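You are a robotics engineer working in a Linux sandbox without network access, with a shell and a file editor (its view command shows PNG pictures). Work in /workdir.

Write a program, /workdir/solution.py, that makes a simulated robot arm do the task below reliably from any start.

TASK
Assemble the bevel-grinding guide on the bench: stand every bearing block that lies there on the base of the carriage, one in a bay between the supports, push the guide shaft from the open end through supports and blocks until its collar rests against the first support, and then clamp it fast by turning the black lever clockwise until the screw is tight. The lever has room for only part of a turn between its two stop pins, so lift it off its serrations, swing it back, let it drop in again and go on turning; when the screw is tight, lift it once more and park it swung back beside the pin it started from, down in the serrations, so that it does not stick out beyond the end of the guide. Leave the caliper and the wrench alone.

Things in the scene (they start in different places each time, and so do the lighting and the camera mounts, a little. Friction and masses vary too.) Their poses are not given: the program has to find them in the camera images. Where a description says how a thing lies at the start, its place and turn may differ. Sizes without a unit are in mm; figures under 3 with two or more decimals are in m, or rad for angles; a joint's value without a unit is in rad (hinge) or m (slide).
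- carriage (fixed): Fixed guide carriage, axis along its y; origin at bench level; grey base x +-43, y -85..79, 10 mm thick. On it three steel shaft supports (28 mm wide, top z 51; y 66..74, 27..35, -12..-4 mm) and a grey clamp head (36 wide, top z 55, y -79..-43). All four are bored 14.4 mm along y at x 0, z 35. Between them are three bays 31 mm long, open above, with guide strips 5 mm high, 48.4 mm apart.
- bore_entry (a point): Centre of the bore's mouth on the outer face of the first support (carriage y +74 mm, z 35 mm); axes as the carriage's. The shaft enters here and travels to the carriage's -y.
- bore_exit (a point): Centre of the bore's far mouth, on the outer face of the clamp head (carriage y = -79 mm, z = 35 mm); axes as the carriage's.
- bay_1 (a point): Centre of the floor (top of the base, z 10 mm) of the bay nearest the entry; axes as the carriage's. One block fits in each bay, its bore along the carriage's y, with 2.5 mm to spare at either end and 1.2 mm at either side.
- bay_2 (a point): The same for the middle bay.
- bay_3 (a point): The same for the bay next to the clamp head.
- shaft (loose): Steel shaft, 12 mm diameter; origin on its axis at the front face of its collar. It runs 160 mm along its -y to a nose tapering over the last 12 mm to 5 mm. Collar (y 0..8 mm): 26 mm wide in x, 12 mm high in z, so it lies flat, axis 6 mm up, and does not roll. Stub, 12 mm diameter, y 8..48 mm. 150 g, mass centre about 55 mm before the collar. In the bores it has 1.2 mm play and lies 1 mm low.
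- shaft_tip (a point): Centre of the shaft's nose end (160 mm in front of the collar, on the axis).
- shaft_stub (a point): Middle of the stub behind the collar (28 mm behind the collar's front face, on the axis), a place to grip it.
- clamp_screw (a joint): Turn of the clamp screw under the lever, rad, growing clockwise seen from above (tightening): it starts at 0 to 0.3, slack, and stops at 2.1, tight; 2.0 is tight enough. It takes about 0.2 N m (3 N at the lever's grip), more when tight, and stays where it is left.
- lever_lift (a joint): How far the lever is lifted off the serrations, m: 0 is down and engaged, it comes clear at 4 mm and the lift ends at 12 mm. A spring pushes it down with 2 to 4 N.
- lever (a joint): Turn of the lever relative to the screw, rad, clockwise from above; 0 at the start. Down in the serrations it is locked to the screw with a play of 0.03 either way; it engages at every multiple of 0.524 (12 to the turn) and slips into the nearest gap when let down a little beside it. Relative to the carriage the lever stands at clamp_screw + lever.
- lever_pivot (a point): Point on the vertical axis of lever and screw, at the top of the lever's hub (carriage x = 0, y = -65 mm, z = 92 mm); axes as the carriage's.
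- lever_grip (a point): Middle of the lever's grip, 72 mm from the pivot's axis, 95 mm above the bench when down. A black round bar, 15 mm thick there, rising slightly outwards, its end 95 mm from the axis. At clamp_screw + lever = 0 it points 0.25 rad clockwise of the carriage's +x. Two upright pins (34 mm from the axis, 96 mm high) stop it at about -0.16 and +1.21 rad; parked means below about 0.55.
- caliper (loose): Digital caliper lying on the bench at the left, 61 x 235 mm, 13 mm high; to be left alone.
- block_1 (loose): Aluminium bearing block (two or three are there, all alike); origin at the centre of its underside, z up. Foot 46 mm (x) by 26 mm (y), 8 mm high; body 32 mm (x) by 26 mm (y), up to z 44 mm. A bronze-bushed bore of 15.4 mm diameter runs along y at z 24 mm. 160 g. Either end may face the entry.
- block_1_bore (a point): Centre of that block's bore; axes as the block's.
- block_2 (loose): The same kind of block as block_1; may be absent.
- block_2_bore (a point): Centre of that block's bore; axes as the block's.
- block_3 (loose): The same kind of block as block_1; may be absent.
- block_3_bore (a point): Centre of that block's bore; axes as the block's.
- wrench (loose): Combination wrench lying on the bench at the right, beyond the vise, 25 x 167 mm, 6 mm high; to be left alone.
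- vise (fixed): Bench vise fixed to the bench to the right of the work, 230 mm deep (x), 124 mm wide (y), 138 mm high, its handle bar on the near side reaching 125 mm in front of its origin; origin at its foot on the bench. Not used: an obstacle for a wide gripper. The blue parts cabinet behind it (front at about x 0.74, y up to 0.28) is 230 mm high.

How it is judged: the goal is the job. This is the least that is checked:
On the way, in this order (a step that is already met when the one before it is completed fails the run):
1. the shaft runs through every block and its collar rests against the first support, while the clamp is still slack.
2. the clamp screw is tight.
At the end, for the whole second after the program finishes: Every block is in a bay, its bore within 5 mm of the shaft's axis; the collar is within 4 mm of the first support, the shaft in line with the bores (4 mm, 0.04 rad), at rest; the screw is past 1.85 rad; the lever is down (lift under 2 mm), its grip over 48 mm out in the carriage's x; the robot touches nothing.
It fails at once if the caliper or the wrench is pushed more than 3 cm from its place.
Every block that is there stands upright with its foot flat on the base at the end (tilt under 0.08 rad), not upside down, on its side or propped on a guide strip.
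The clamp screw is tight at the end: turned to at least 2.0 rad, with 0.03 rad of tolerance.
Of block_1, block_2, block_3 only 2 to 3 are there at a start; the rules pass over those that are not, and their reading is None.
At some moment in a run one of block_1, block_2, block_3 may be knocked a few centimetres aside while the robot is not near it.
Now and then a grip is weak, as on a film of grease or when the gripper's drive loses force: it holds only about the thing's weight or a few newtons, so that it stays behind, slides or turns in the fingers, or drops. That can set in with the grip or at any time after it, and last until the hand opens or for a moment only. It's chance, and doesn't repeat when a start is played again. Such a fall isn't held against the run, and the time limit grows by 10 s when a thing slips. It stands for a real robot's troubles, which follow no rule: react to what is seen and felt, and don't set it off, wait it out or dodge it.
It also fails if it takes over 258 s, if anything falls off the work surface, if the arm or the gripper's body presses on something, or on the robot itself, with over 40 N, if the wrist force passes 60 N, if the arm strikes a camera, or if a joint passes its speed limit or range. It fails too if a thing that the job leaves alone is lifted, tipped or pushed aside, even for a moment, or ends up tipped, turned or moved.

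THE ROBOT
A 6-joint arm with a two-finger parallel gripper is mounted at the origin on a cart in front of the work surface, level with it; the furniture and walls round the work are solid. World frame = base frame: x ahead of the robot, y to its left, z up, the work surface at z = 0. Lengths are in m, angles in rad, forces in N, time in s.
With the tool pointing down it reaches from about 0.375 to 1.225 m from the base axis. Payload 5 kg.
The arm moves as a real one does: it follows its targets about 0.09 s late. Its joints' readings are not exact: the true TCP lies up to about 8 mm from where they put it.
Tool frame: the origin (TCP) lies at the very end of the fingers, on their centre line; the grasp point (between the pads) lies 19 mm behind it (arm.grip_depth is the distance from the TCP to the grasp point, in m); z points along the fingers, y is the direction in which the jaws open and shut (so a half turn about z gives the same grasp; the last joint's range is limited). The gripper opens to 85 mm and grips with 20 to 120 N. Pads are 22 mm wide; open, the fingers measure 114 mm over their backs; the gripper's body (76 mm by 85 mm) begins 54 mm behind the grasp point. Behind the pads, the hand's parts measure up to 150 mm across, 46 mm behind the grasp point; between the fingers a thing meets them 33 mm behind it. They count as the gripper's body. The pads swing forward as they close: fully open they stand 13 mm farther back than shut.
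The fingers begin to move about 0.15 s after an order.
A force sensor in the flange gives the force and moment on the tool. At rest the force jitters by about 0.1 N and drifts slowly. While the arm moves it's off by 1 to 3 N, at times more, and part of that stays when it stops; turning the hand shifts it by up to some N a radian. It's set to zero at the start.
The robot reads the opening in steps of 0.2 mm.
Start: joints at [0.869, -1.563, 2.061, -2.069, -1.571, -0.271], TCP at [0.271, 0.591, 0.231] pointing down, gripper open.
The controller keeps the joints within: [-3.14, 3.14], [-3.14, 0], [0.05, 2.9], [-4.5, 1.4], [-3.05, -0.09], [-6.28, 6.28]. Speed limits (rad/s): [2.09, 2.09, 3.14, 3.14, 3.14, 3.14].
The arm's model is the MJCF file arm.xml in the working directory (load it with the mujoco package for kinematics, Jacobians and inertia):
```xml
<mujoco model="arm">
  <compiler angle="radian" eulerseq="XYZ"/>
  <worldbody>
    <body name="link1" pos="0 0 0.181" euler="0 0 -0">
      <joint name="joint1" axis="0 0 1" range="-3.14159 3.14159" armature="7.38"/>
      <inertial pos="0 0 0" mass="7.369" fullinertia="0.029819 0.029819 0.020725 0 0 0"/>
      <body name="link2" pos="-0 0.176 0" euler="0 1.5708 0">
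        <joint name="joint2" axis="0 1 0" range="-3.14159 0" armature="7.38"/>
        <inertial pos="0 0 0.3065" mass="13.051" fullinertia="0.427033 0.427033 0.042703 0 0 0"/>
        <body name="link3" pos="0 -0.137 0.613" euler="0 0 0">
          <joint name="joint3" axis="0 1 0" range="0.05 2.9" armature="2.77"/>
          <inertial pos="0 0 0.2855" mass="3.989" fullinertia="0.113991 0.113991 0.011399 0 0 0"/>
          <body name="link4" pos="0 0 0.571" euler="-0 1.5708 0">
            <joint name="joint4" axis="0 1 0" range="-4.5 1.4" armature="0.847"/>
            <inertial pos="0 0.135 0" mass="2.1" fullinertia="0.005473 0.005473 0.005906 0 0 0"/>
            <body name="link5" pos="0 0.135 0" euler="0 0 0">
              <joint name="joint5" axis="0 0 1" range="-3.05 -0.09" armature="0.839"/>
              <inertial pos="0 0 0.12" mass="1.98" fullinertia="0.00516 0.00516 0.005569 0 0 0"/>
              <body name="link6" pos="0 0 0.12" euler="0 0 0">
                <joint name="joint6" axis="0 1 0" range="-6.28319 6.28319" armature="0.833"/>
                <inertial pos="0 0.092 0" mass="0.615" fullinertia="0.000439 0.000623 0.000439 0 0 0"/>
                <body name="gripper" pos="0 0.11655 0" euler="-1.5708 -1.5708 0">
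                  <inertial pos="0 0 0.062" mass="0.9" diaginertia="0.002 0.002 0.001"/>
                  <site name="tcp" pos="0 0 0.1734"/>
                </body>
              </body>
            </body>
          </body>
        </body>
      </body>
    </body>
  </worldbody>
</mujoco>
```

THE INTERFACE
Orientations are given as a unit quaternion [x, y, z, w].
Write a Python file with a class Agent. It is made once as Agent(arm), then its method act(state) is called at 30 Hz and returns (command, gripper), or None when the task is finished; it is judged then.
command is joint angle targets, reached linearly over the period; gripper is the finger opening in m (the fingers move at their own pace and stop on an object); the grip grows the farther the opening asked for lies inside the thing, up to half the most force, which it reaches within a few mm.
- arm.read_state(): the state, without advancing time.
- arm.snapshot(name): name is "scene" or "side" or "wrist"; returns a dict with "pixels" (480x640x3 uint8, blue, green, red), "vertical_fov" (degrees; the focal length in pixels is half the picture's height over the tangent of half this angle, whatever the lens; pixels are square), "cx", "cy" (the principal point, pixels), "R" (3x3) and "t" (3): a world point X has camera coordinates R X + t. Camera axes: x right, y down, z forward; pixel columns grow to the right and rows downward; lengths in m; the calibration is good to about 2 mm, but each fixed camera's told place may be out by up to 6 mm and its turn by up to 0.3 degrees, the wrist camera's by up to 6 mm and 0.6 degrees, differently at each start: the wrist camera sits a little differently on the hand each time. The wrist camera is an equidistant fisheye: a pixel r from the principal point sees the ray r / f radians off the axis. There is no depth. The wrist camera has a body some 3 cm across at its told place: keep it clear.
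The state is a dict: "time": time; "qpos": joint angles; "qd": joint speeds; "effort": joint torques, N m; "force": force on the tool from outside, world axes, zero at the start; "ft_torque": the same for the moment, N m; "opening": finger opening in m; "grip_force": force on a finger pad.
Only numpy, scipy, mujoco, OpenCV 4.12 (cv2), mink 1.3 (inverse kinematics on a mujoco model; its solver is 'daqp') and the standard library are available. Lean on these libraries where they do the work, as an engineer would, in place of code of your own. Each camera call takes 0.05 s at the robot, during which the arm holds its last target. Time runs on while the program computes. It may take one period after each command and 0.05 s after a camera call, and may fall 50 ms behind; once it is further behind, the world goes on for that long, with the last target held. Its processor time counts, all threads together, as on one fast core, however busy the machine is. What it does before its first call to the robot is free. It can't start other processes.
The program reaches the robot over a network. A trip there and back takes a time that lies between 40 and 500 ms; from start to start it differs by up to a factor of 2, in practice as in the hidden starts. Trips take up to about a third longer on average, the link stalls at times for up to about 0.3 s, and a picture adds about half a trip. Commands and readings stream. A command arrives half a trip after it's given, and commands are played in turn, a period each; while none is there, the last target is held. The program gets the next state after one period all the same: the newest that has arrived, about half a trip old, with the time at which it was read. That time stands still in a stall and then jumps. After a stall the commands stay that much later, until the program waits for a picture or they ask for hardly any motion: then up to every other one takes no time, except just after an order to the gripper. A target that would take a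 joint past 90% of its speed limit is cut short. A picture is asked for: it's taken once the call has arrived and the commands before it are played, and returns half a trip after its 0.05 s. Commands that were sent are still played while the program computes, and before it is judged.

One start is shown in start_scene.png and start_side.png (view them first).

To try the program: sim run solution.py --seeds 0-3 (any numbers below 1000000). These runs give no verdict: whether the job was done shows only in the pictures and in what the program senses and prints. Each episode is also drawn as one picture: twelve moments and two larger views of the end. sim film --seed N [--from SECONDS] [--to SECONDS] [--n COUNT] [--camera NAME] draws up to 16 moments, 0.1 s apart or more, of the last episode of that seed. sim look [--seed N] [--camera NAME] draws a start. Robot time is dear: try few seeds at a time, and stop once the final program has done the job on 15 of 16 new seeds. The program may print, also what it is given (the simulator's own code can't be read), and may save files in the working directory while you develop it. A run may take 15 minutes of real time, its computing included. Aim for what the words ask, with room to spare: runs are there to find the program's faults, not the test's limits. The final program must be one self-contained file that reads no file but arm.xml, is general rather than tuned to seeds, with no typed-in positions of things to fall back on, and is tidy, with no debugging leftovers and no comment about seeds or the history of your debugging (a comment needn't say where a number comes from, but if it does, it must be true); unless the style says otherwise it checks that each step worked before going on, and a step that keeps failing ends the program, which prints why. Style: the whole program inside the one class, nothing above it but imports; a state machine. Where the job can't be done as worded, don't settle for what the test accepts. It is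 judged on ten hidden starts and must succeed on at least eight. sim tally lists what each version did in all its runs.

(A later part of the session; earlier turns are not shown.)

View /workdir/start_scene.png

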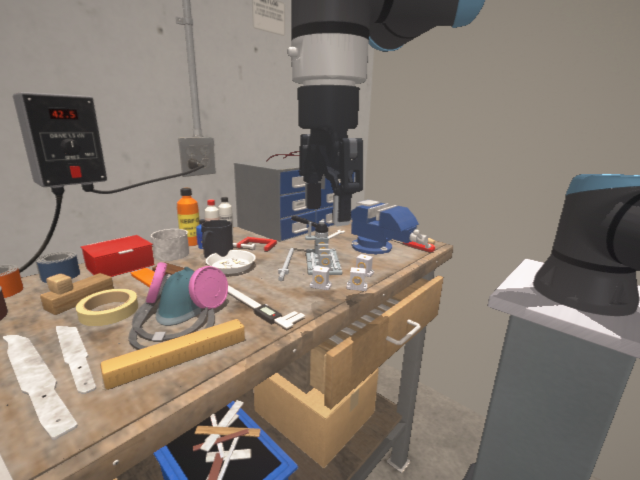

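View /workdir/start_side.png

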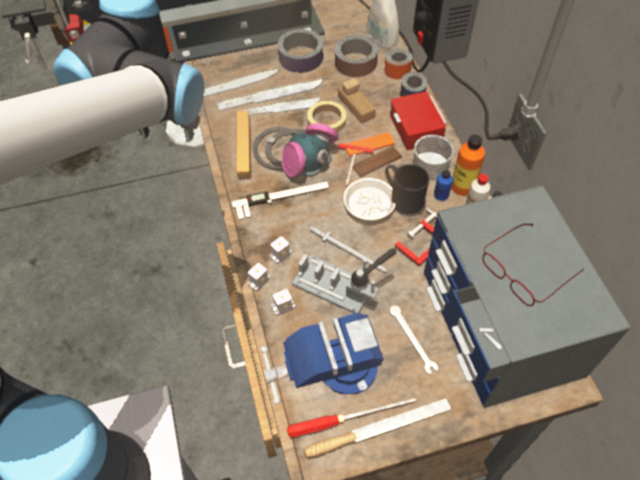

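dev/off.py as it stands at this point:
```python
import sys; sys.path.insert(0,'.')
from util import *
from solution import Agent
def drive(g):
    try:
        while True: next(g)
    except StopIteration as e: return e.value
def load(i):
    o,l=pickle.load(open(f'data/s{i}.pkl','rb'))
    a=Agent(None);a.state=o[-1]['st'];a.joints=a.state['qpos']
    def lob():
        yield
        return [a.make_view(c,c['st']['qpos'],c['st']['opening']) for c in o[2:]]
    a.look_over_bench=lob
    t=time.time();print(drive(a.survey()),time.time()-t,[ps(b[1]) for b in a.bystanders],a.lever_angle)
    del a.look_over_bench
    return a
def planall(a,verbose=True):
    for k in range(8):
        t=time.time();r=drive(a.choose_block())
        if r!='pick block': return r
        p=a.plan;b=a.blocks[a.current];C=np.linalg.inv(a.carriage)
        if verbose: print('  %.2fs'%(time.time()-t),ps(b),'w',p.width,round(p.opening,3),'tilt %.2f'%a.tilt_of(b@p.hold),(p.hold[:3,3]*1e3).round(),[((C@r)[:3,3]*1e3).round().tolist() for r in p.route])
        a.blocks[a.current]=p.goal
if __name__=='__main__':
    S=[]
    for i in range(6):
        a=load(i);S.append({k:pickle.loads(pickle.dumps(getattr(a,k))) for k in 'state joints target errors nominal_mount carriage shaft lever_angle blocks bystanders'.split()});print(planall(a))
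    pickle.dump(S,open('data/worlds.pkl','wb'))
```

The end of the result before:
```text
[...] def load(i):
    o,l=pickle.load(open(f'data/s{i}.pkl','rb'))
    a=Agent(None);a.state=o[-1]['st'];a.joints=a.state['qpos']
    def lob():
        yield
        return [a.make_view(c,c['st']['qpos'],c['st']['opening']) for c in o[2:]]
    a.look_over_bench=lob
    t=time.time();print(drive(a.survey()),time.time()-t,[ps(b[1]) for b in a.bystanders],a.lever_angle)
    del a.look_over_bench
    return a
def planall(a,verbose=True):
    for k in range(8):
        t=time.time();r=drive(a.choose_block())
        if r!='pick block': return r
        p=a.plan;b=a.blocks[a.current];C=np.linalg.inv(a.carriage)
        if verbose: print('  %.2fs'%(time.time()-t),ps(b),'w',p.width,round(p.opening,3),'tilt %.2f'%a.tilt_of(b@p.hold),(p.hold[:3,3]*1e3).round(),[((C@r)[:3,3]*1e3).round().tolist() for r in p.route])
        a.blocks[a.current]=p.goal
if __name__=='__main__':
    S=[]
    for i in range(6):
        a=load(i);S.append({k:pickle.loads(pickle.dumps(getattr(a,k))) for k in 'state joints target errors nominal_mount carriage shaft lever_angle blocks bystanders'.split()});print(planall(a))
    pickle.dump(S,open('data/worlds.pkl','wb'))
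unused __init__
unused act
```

```bash
cd /workdir && python3 dev/off.py | cut -c1-170; cat > dev/sv.py <<'E'
from off import *
import glob
for f in sorted(glob.glob('data/L*.pkl')):
    log,shots,lines=pickle.load(open(f,'rb'));a=Agent(None);a.state=log[200][0];a.joints=shots[5][1]
    def lob():
        yield
        return [a.make_view(*s[:3]) for s in shots[:6]]
    a.look_over_bench=lob;a.report=lambda t:0
    r=drive(a.survey());V=drive(lob())
    print(f,r,a.block_count,[round(a.fit(a.block_shape,b,V,(),a.solids(b))[1],2) for b in a.blocks])
E
python3 dev/sv.py
```

```text
   9.1 s  found the carriage, the shaft and 2 blocks
choose block 5.965342283248901 ['[710. 600.   0.][0. 0. 0.]', '[469.3  89.9   0. ][-0.16  0.    0.  ]', '[487. 559.   0.][7.02 0.   0.  ]'] 0.19495146162361557
  0.20s [374.9 325.    0. ][84.41  0.    0.  ] w 0.032 0.046 tilt 0.00 [-0.  0. 21.] [[-100.0, 72.0, 30.0], [-74.0, 50.0, 30.0]]
  0.12s [406.7 249.6   0. ][103.5   0.    0. ] w 0.032 0.046 tilt 0.00 [-0.  0. 21.] [[-129.0, -5.0, 30.0], [-74.0, 12.0, 30.0]]
take stock
   8.9 s  found the carriage, the shaft and 2 blocks
choose block 6.288887977600098 ['[710. 600.   0.][0. 0. 0.]', '[468.9  90.    0. ][-0.35  0.    0.  ]', '[477.6 538.5   0. ][-6.98  0.    0.  ]'] 0.29449490958056584
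  0.22s [397.6 420.5   0. ][63.47  0.    0.  ] w 0.032 0.046 tilt 0.00 [-0.  0. 21.] [[22.0, 133.0, 30.0], [-66.0, 106.0, 30.0], [-74.0, 50.0, 30.0]]
  0.09s [418.3 205.5   0. ][22.69  0.    0.  ] w 0.032 0.046 tilt 0.00 [-0.  0. 21.] [[-158.0, 13.0, 30.0], [-74.0, 11.0, 30.0]]
take stock
   8.9 s  found the carriage, the shaft and 3 blocks
choose block 6.230568885803223 ['[710. 600.   0.][0. 0. 0.]', '[469.3  89.6   0. ][-0.31  0.    0.  ]', '[479.7 572.9   0. ][0.99 0.   0.  ]'] 0.23818612893172045
  0.31s [402.8 170.4   0. ][12.84  0.    0.  ] w 0.032 0.046 tilt 0.47 [-0. -4. 22.] [[-186.0, 35.0, 30.0], [-74.0, 50.0, 30.0]]
  0.42s [471.2 384.1   0. ][150.94   0.     0.  ] w 0.032 0.046 tilt 0.00 [ 0. -0. 21.] [[13.0, 138.0, 30.0], [-65.0, 140.0, 30.0], [-74.0, 12.0, 30.0]]
  0.44s [482.3 478.4   0. ][54.81  0.    0.  ] w 0.032 0.046 tilt 0.00 [-0.  0. 21.] [[87.0, 197.0, 30.0], [-90.0, 115.0, 30.0], [-74.0, -27.0, 30.0]]
check bays
   9.2 s  found the carriage, the shaft and 3 blocks
choose block 5.5823681354522705 ['[710. 600.   0.][0. 0. 0.]', '[469.4  89.7   0. ][-0.22  0.    0.  ]', '[500.8 554.3   0. ][3.9 0.  0. ]'] 0.0963539017202268
  0.15s [365.6 270.2   0. ][94.69  0.    0.  ] w 0.032 0.046 tilt 0.00 [-0.  0. 21.] [[-132.0, 95.0, 30.0], [-74.0, 50.0, 30.0]]
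  0.23s [386.  420.4   0. ][115.19   0.     0.  ] w 0.032 0.046 tilt 0.00 [-0.  0. 21.] [[2.0, 166.0, 30.0], [-83.0, 69.0, 30.0], [-74.0, 11.0, 30.0]]
  0.08s [426.5 208.6   0. ][76.6  0.   0. ] w 0.032 0.046 tilt 0.00 [-0.  0. 21.] [[-147.0, 10.0, 30.0], [-74.0, -28.0, 30.0]]
check bays
   8.9 s  found the carriage, the shaft and 3 blocks
choose block 5.300234317779541 ['[710. 600.   0.][0. 0. 0.]', '[469.3  89.5   0. ][-0.33  0.    0.  ]', '[483.8 562.2   0. ][6.43 0.   0.  ]'] 0.04113699656287766
  0.12s [382.8 328.3   0. ][8.71 0.   0.  ] w 0.032 0.046 tilt 0.00 [-0.  0. 21.] [[-89.0, 129.0, 30.0], [-74.0, 50.0, 30.0]]
  0.14s [406.9 435.4   0. ][48.54  0.    0.  ] w 0.032 0.046 tilt 0.00 [-0.  0. 21.] [[4.0, 189.0, 42.0], [74.0, 11.0, 42.0]]
  0.08s [461.  216.3   0. ][128.08   0.     0.  ] w 0.032 0.046 tilt 0.00 [ 0. -0. 21.] [[-111.0, -5.0, 30.0], [-74.0, -27.0, 30.0]]
check bays
   9.3 s  found the carriage, the shaft and 2 blocks
choose block 5.320651054382324 ['[710. 600.   0.][0. 0. 0.]', '[469.   89.8   0. ][-0.18  0.    0.  ]', '[493.3 566.7   0. ][-3.35  0.    0.  ]'] 0.07542284679628514
  0.17s [372.4 388.3   0. ][71.58  0.    0.  ] w 0.032 0.046 tilt 0.00 [-0.  0. 21.] [[-22.0, 157.0, 30.0], [-88.0, 91.0, 30.0], [-74.0, 50.0, 30.0]]
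  0.07s [389.4 221.3   0. ][132.14   0.     0.  ] w 0.032 0.046 tilt 0.00 [ 0. -0. 21.] [[-138.0, 35.0, 30.0], [-74.0, 11.0, 30.0]]
take stock
data/L0.pkl choose block 2 [np.float64(0.73), np.float64(0.65)]
data/L0b.pkl choose block 2 [np.float64(0.73), np.float64(0.65)]
data/L1.pkl choose block 2 [np.float64(0.76), np.float64(0.7)]
data/L1b.pkl choose block 2 [np.float64(0.76), np.float64(0.7)]
data/L2.pkl choose block 3 [np.float64(0.73), np.float64(0.7), np.float64(0.71)]
data/L23.pkl choose block 2 [np.float64(0.71), np.float64(0.66)]
data/L2a.pkl choose block 3 [np.float64(0.73), np.float64(0.7), np.float64(0.71)]
data/L3.pkl choose block 3 [np.float64(0.68), np.float64(0.66), np.float64(0.65)]
data/L3a.pkl choose block 3 [np.float64(0.68), np.float64(0.66), np.float64(0.65)]
data/L4.pkl choose block 3 [np.float64(0.74), np.float64(0.72), np.float64(0.72)]
data/L4a.pkl choose block 3 [np.float64(0.74), np.float64(0.72), np.float64(0.72)]
data/L4b.pkl choose block 3 [np.float64(0.74), np.float64(0.72), np.float64(0.72)]
data/L4c.pkl choose block 3 [np.float64(0.74), np.float64(0.72), np.float64(0.72)]
data/L5.pkl choose block 2 [np.float64(0.74), np.float64(0.74)]
data/L5b.pkl choose block 2 [np.float64(0.74), np.float64(0.74)]
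data/L6.pkl choose block 3 [np.float64(0.76), np.float64(0.74), np.float64(0.68)]
data/L8.pkl choose block 3 [np.float64(0.73), np.float64(0.72), np.float64(0.69)]
```

```bash
cd /workdir && md5sum solution.py && sim run solution.py --seeds 100-103 | tee final1.txt; sim tally | tail -2
```

```text
e506a4319864db264be7b483ecac1628  solution.py
seed 100: ran (143.64 s, 8.03 s of it while the program computed)
  peaks (forces smoothed over 0.04 s; joint_speed as a share of its limit): {'wrist_N': 13.16, 'joint_speed': 0.79}
  printed:
       9.3 s  carriage, shaft, vise or blocks not found
      22.8 s  found the carriage, the shaft and 2 blocks
      40.1 s  a block stands in bay 1
      53.5 s  a block stands in bay 2
      64.0 s  2 blocks are to be seen in all
     101.5 s  the shaft is home
     113.7 s  the lever is at the far pin
     125.5 s  the screw is tight with the lever at 1.11 rad
     134.0 s  the screw is tight with the lever at 0.06 rad
     142.3 s  done: the lever is parked at 0.00 rad, lift -0.6 mm
seed 101: ran (136.48 s, 4.73 s of it while the program computed)
  peaks (forces smoothed over 0.04 s; joint_speed as a share of its limit): {'wrist_N': 14.14, 'joint_speed': 0.78}
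  printed:
       9.7 s  found the carriage, the shaft and 2 blocks
      26.7 s  a block stands in bay 1
      28.5 s  the block is not where it was
      32.1 s  found the block again, tilted 0.00 rad
      46.0 s  a block stands in bay 2
      56.2 s  2 blocks are to be seen in all
      93.2 s  the shaft is home
     106.2 s  the lever is at the far pin
     118.0 s  the screw is tight with the lever at 1.11 rad
     126.6 s  the screw is tight with the lever at 0.06 rad
     135.2 s  done: the lever is parked at 0.00 rad, lift -0.8 mm
seed 102: stopped at 31.12 s: the arm or the gripper's body pressed on something with over 40 N (31.12 s, 3.0 s of it while the program computed)
  peaks (forces smoothed over 0.04 s; joint_speed as a share of its limit): {'wrist_N': 105.14, 'joint_speed': 0.9}
  printed:
       9.1 s  found the carriage, the shaft and 2 blocks
      20.2 s  the block has slid 5 mm in the fingers
      27.6 s  a block stands in bay 1
seed 103: ran (139.15 s, 5.23 s of it while the program computed)
  peaks (forces smoothed over 0.04 s; joint_speed as a share of its limit): {'wrist_N': 14.29, 'joint_speed': 0.78}
  printed:
       9.5 s  found the carriage, the shaft and 2 blocks
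      22.6 s  the block has slid 3 mm in the fingers
      28.5 s  a block stands in bay 1
      30.4 s  the block is not where it was
      33.7 s  found the block again, tilted 0.00 rad
      48.8 s  a block stands in bay 2
      58.9 s  2 blocks are to be seen in all
      96.9 s  the shaft is home
     109.5 s  the lever is at the far pin
     121.1 s  the screw is tight with the lever at 1.11 rad
     129.5 s  the screw is tight with the lever at 0.06 rad
     137.8 s  done: the lever is parked at 0.00 rad, lift -0.5 mm
seed 100 drawn, picture: /workdir/pics/film_42_100.png
seed 101 drawn, picture: /workdir/pics/film_42_101.png
seed 102 drawn, picture: /workdir/pics/film_42_102.png
seed 103 drawn, picture: /workdir/pics/film_42_103.png
4 run
version 12, dev/dbg.py: 3 runs, on seeds 2,4-5; peak wrist force 17 N, highest fall 16 mm, largest shift of a thing to be left alone 0 mm
version 13, solution.py as it stands: 4 runs, on seeds 100-103; peak wrist force 105 N, highest fall 1 mm, largest shift of a thing to be left alone 0 mm
```

View /workdir/pics/film_42_102.png

```bash
cd /workdir && sim film --seed 102 --from 27.4 --to 31.1 --n 12 --camera side; sim film --seed 100 --from 0 --to 10 --n 16 --camera wrist
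```

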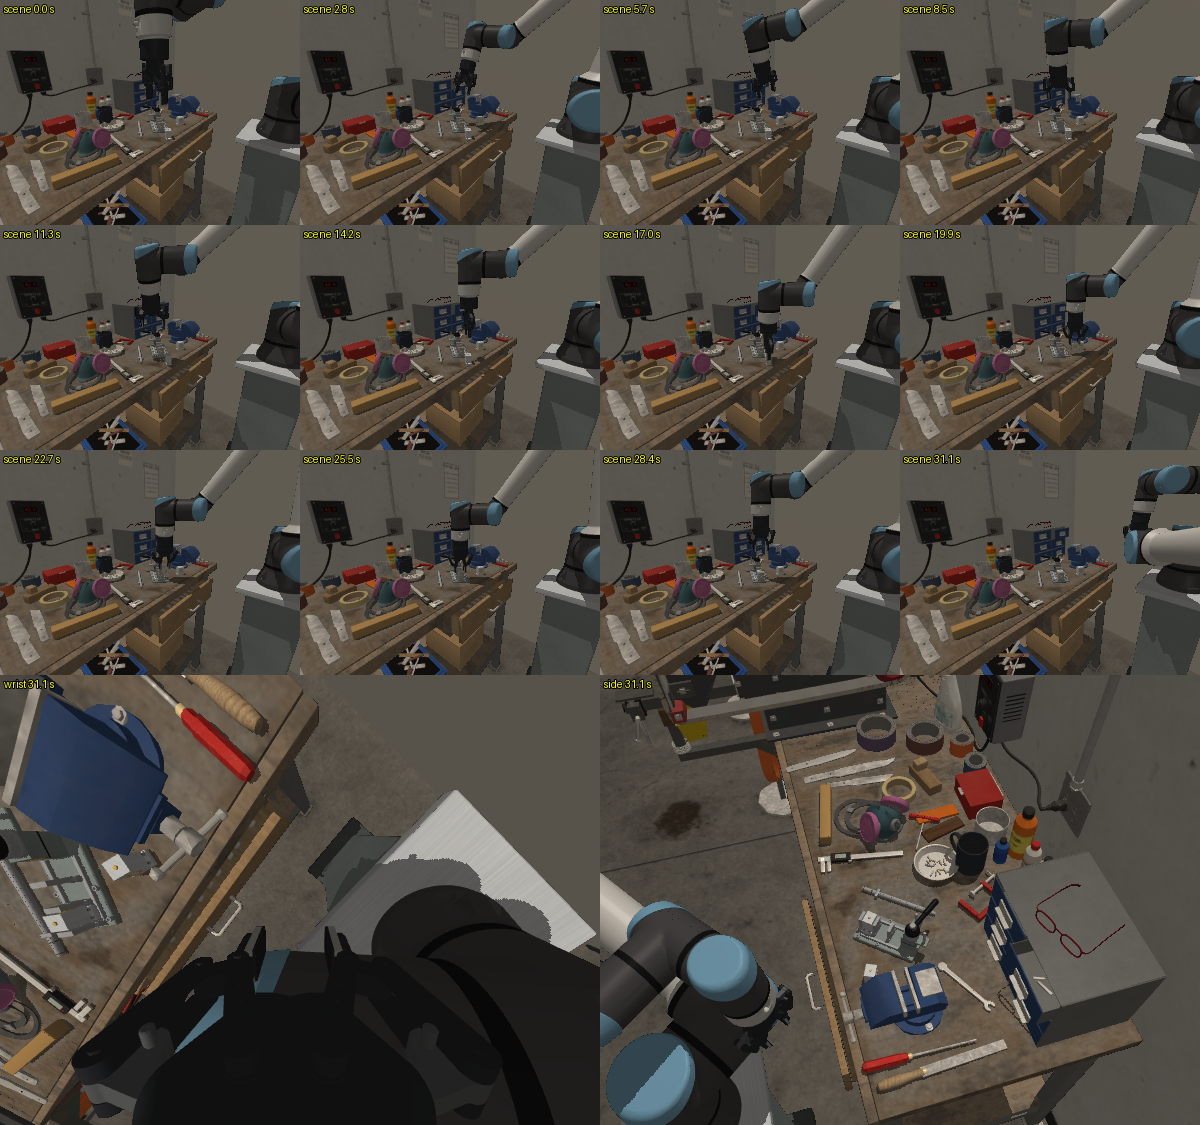

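```text
picture: /workdir/pics/part_4_102.png
picture: /workdir/pics/part_5_100.png
```

View /workdir/pics/part_4_102.png

View /workdir/pics/part_5_100.png

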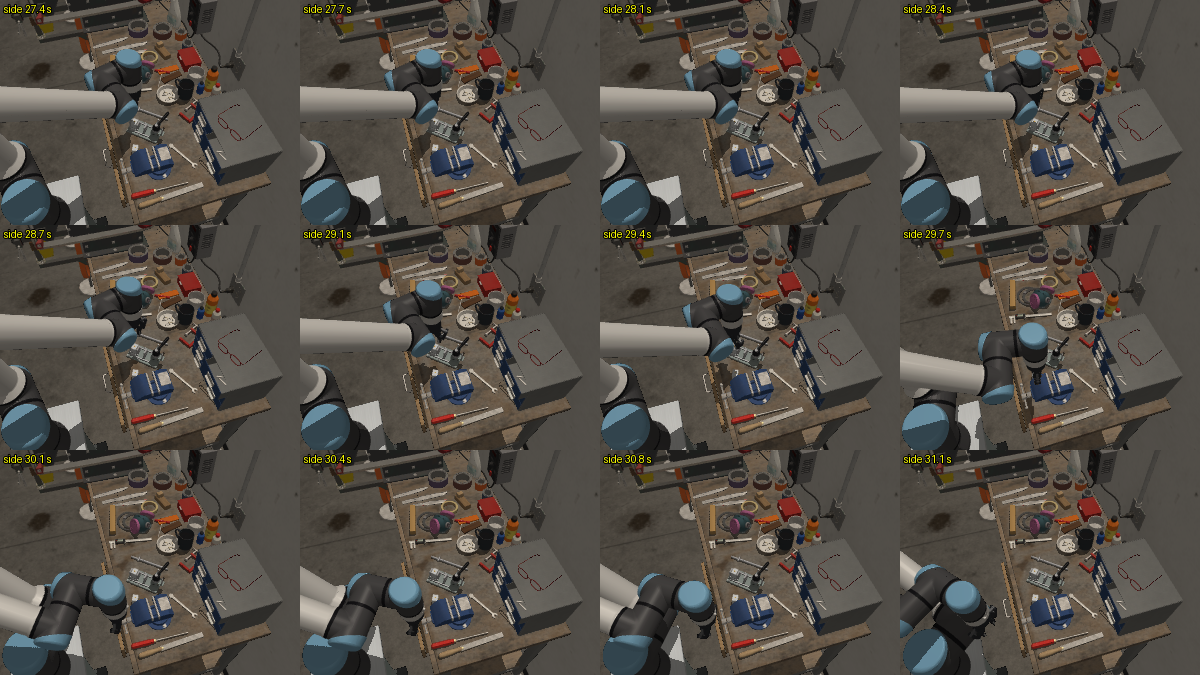

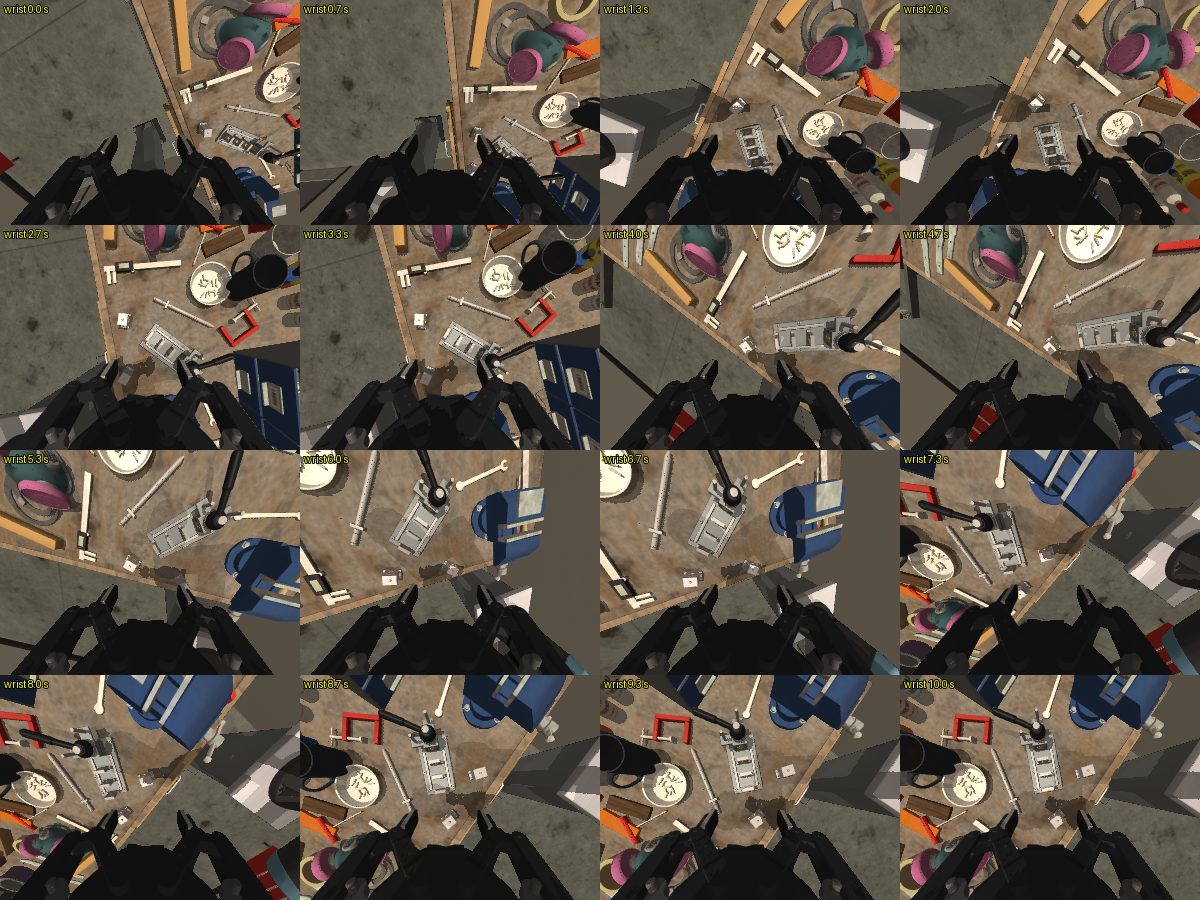

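```bash
cd /workdir && sim film --seed 100 --from 0 --to 9 --n 16 --camera scene; python3 - <<'E'
import cv2,glob,os,numpy as np
f=max(glob.glob('pics/part_*_100.png'),key=os.path.getmtime);im=cv2.imread(f);print(im.shape)
T=[cv2.resize(im[r*225+100:r*225+160,c*300+130:c*300+210],None,fx=5,fy=5,interpolation=cv2.INTER_CUBIC) for r in range(4) for c in range(4)]
cv2.imwrite('m.png',np.vstack([np.hstack(T[i:i+4]) for i in range(0,16,4)]))
E
cat dev/t6.py
```

View /workdir/m.png

```text
picture: /workdir/pics/part_6_100.png
(900, 1200, 3)
from mc import *
rng=np.random.default_rng(int(sys.argv[1]));res=[]
for k in range(int(sys.argv[2])):
    w=rng.integers(6);a=world(w);a.report=lambda t:None
    goto(a,a.downward(.5,.33,.15,rng.uniform(-3,3)))
    a.blocks=[a.carriage@a.pose(0,y,.01) for y in a.BAYS[:2]]
    while True:
        if sys.argv[3]=='vise': B=a.pose(rng.uniform(.36,.46),rng.uniform(.15,.19),0,rng.uniform(0,3.14))
        else: B=a.pose(rng.uniform(.365,.55),rng.uniform(.19,.5),0,rng.uniform(0,6.28))@a.stance(*[(0,0),(0,np.pi/2),(1.76,0),(np.pi,0)][int(sys.argv[3])],0)
        if a.clearance(a.to_world(B,a.block_shape.edges[:,:3]),a.solids())>.006: break
    a.blocks.append(B);t=time.time();ws=[]
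    for n in range(5):
        r=drive(a.choose_block())
        if r!='pick block':break
        ws.append((a.plan.width,round(float(a.tilt_of(a.blocks[2]@a.plan.hold)),1),len(a.plan.route)));a.blocks[2]=a.plan.goal
    ok=r=='check bays';res.append((ok,len(ws),time.time()-t))
    if not ok or time.time()-t>4 or len(ws)>2: print(w,ps(B),r,ws,round(time.time()-t,1))
print(sys.argv[3],np.mean(res,0),np.max(res,0))
```

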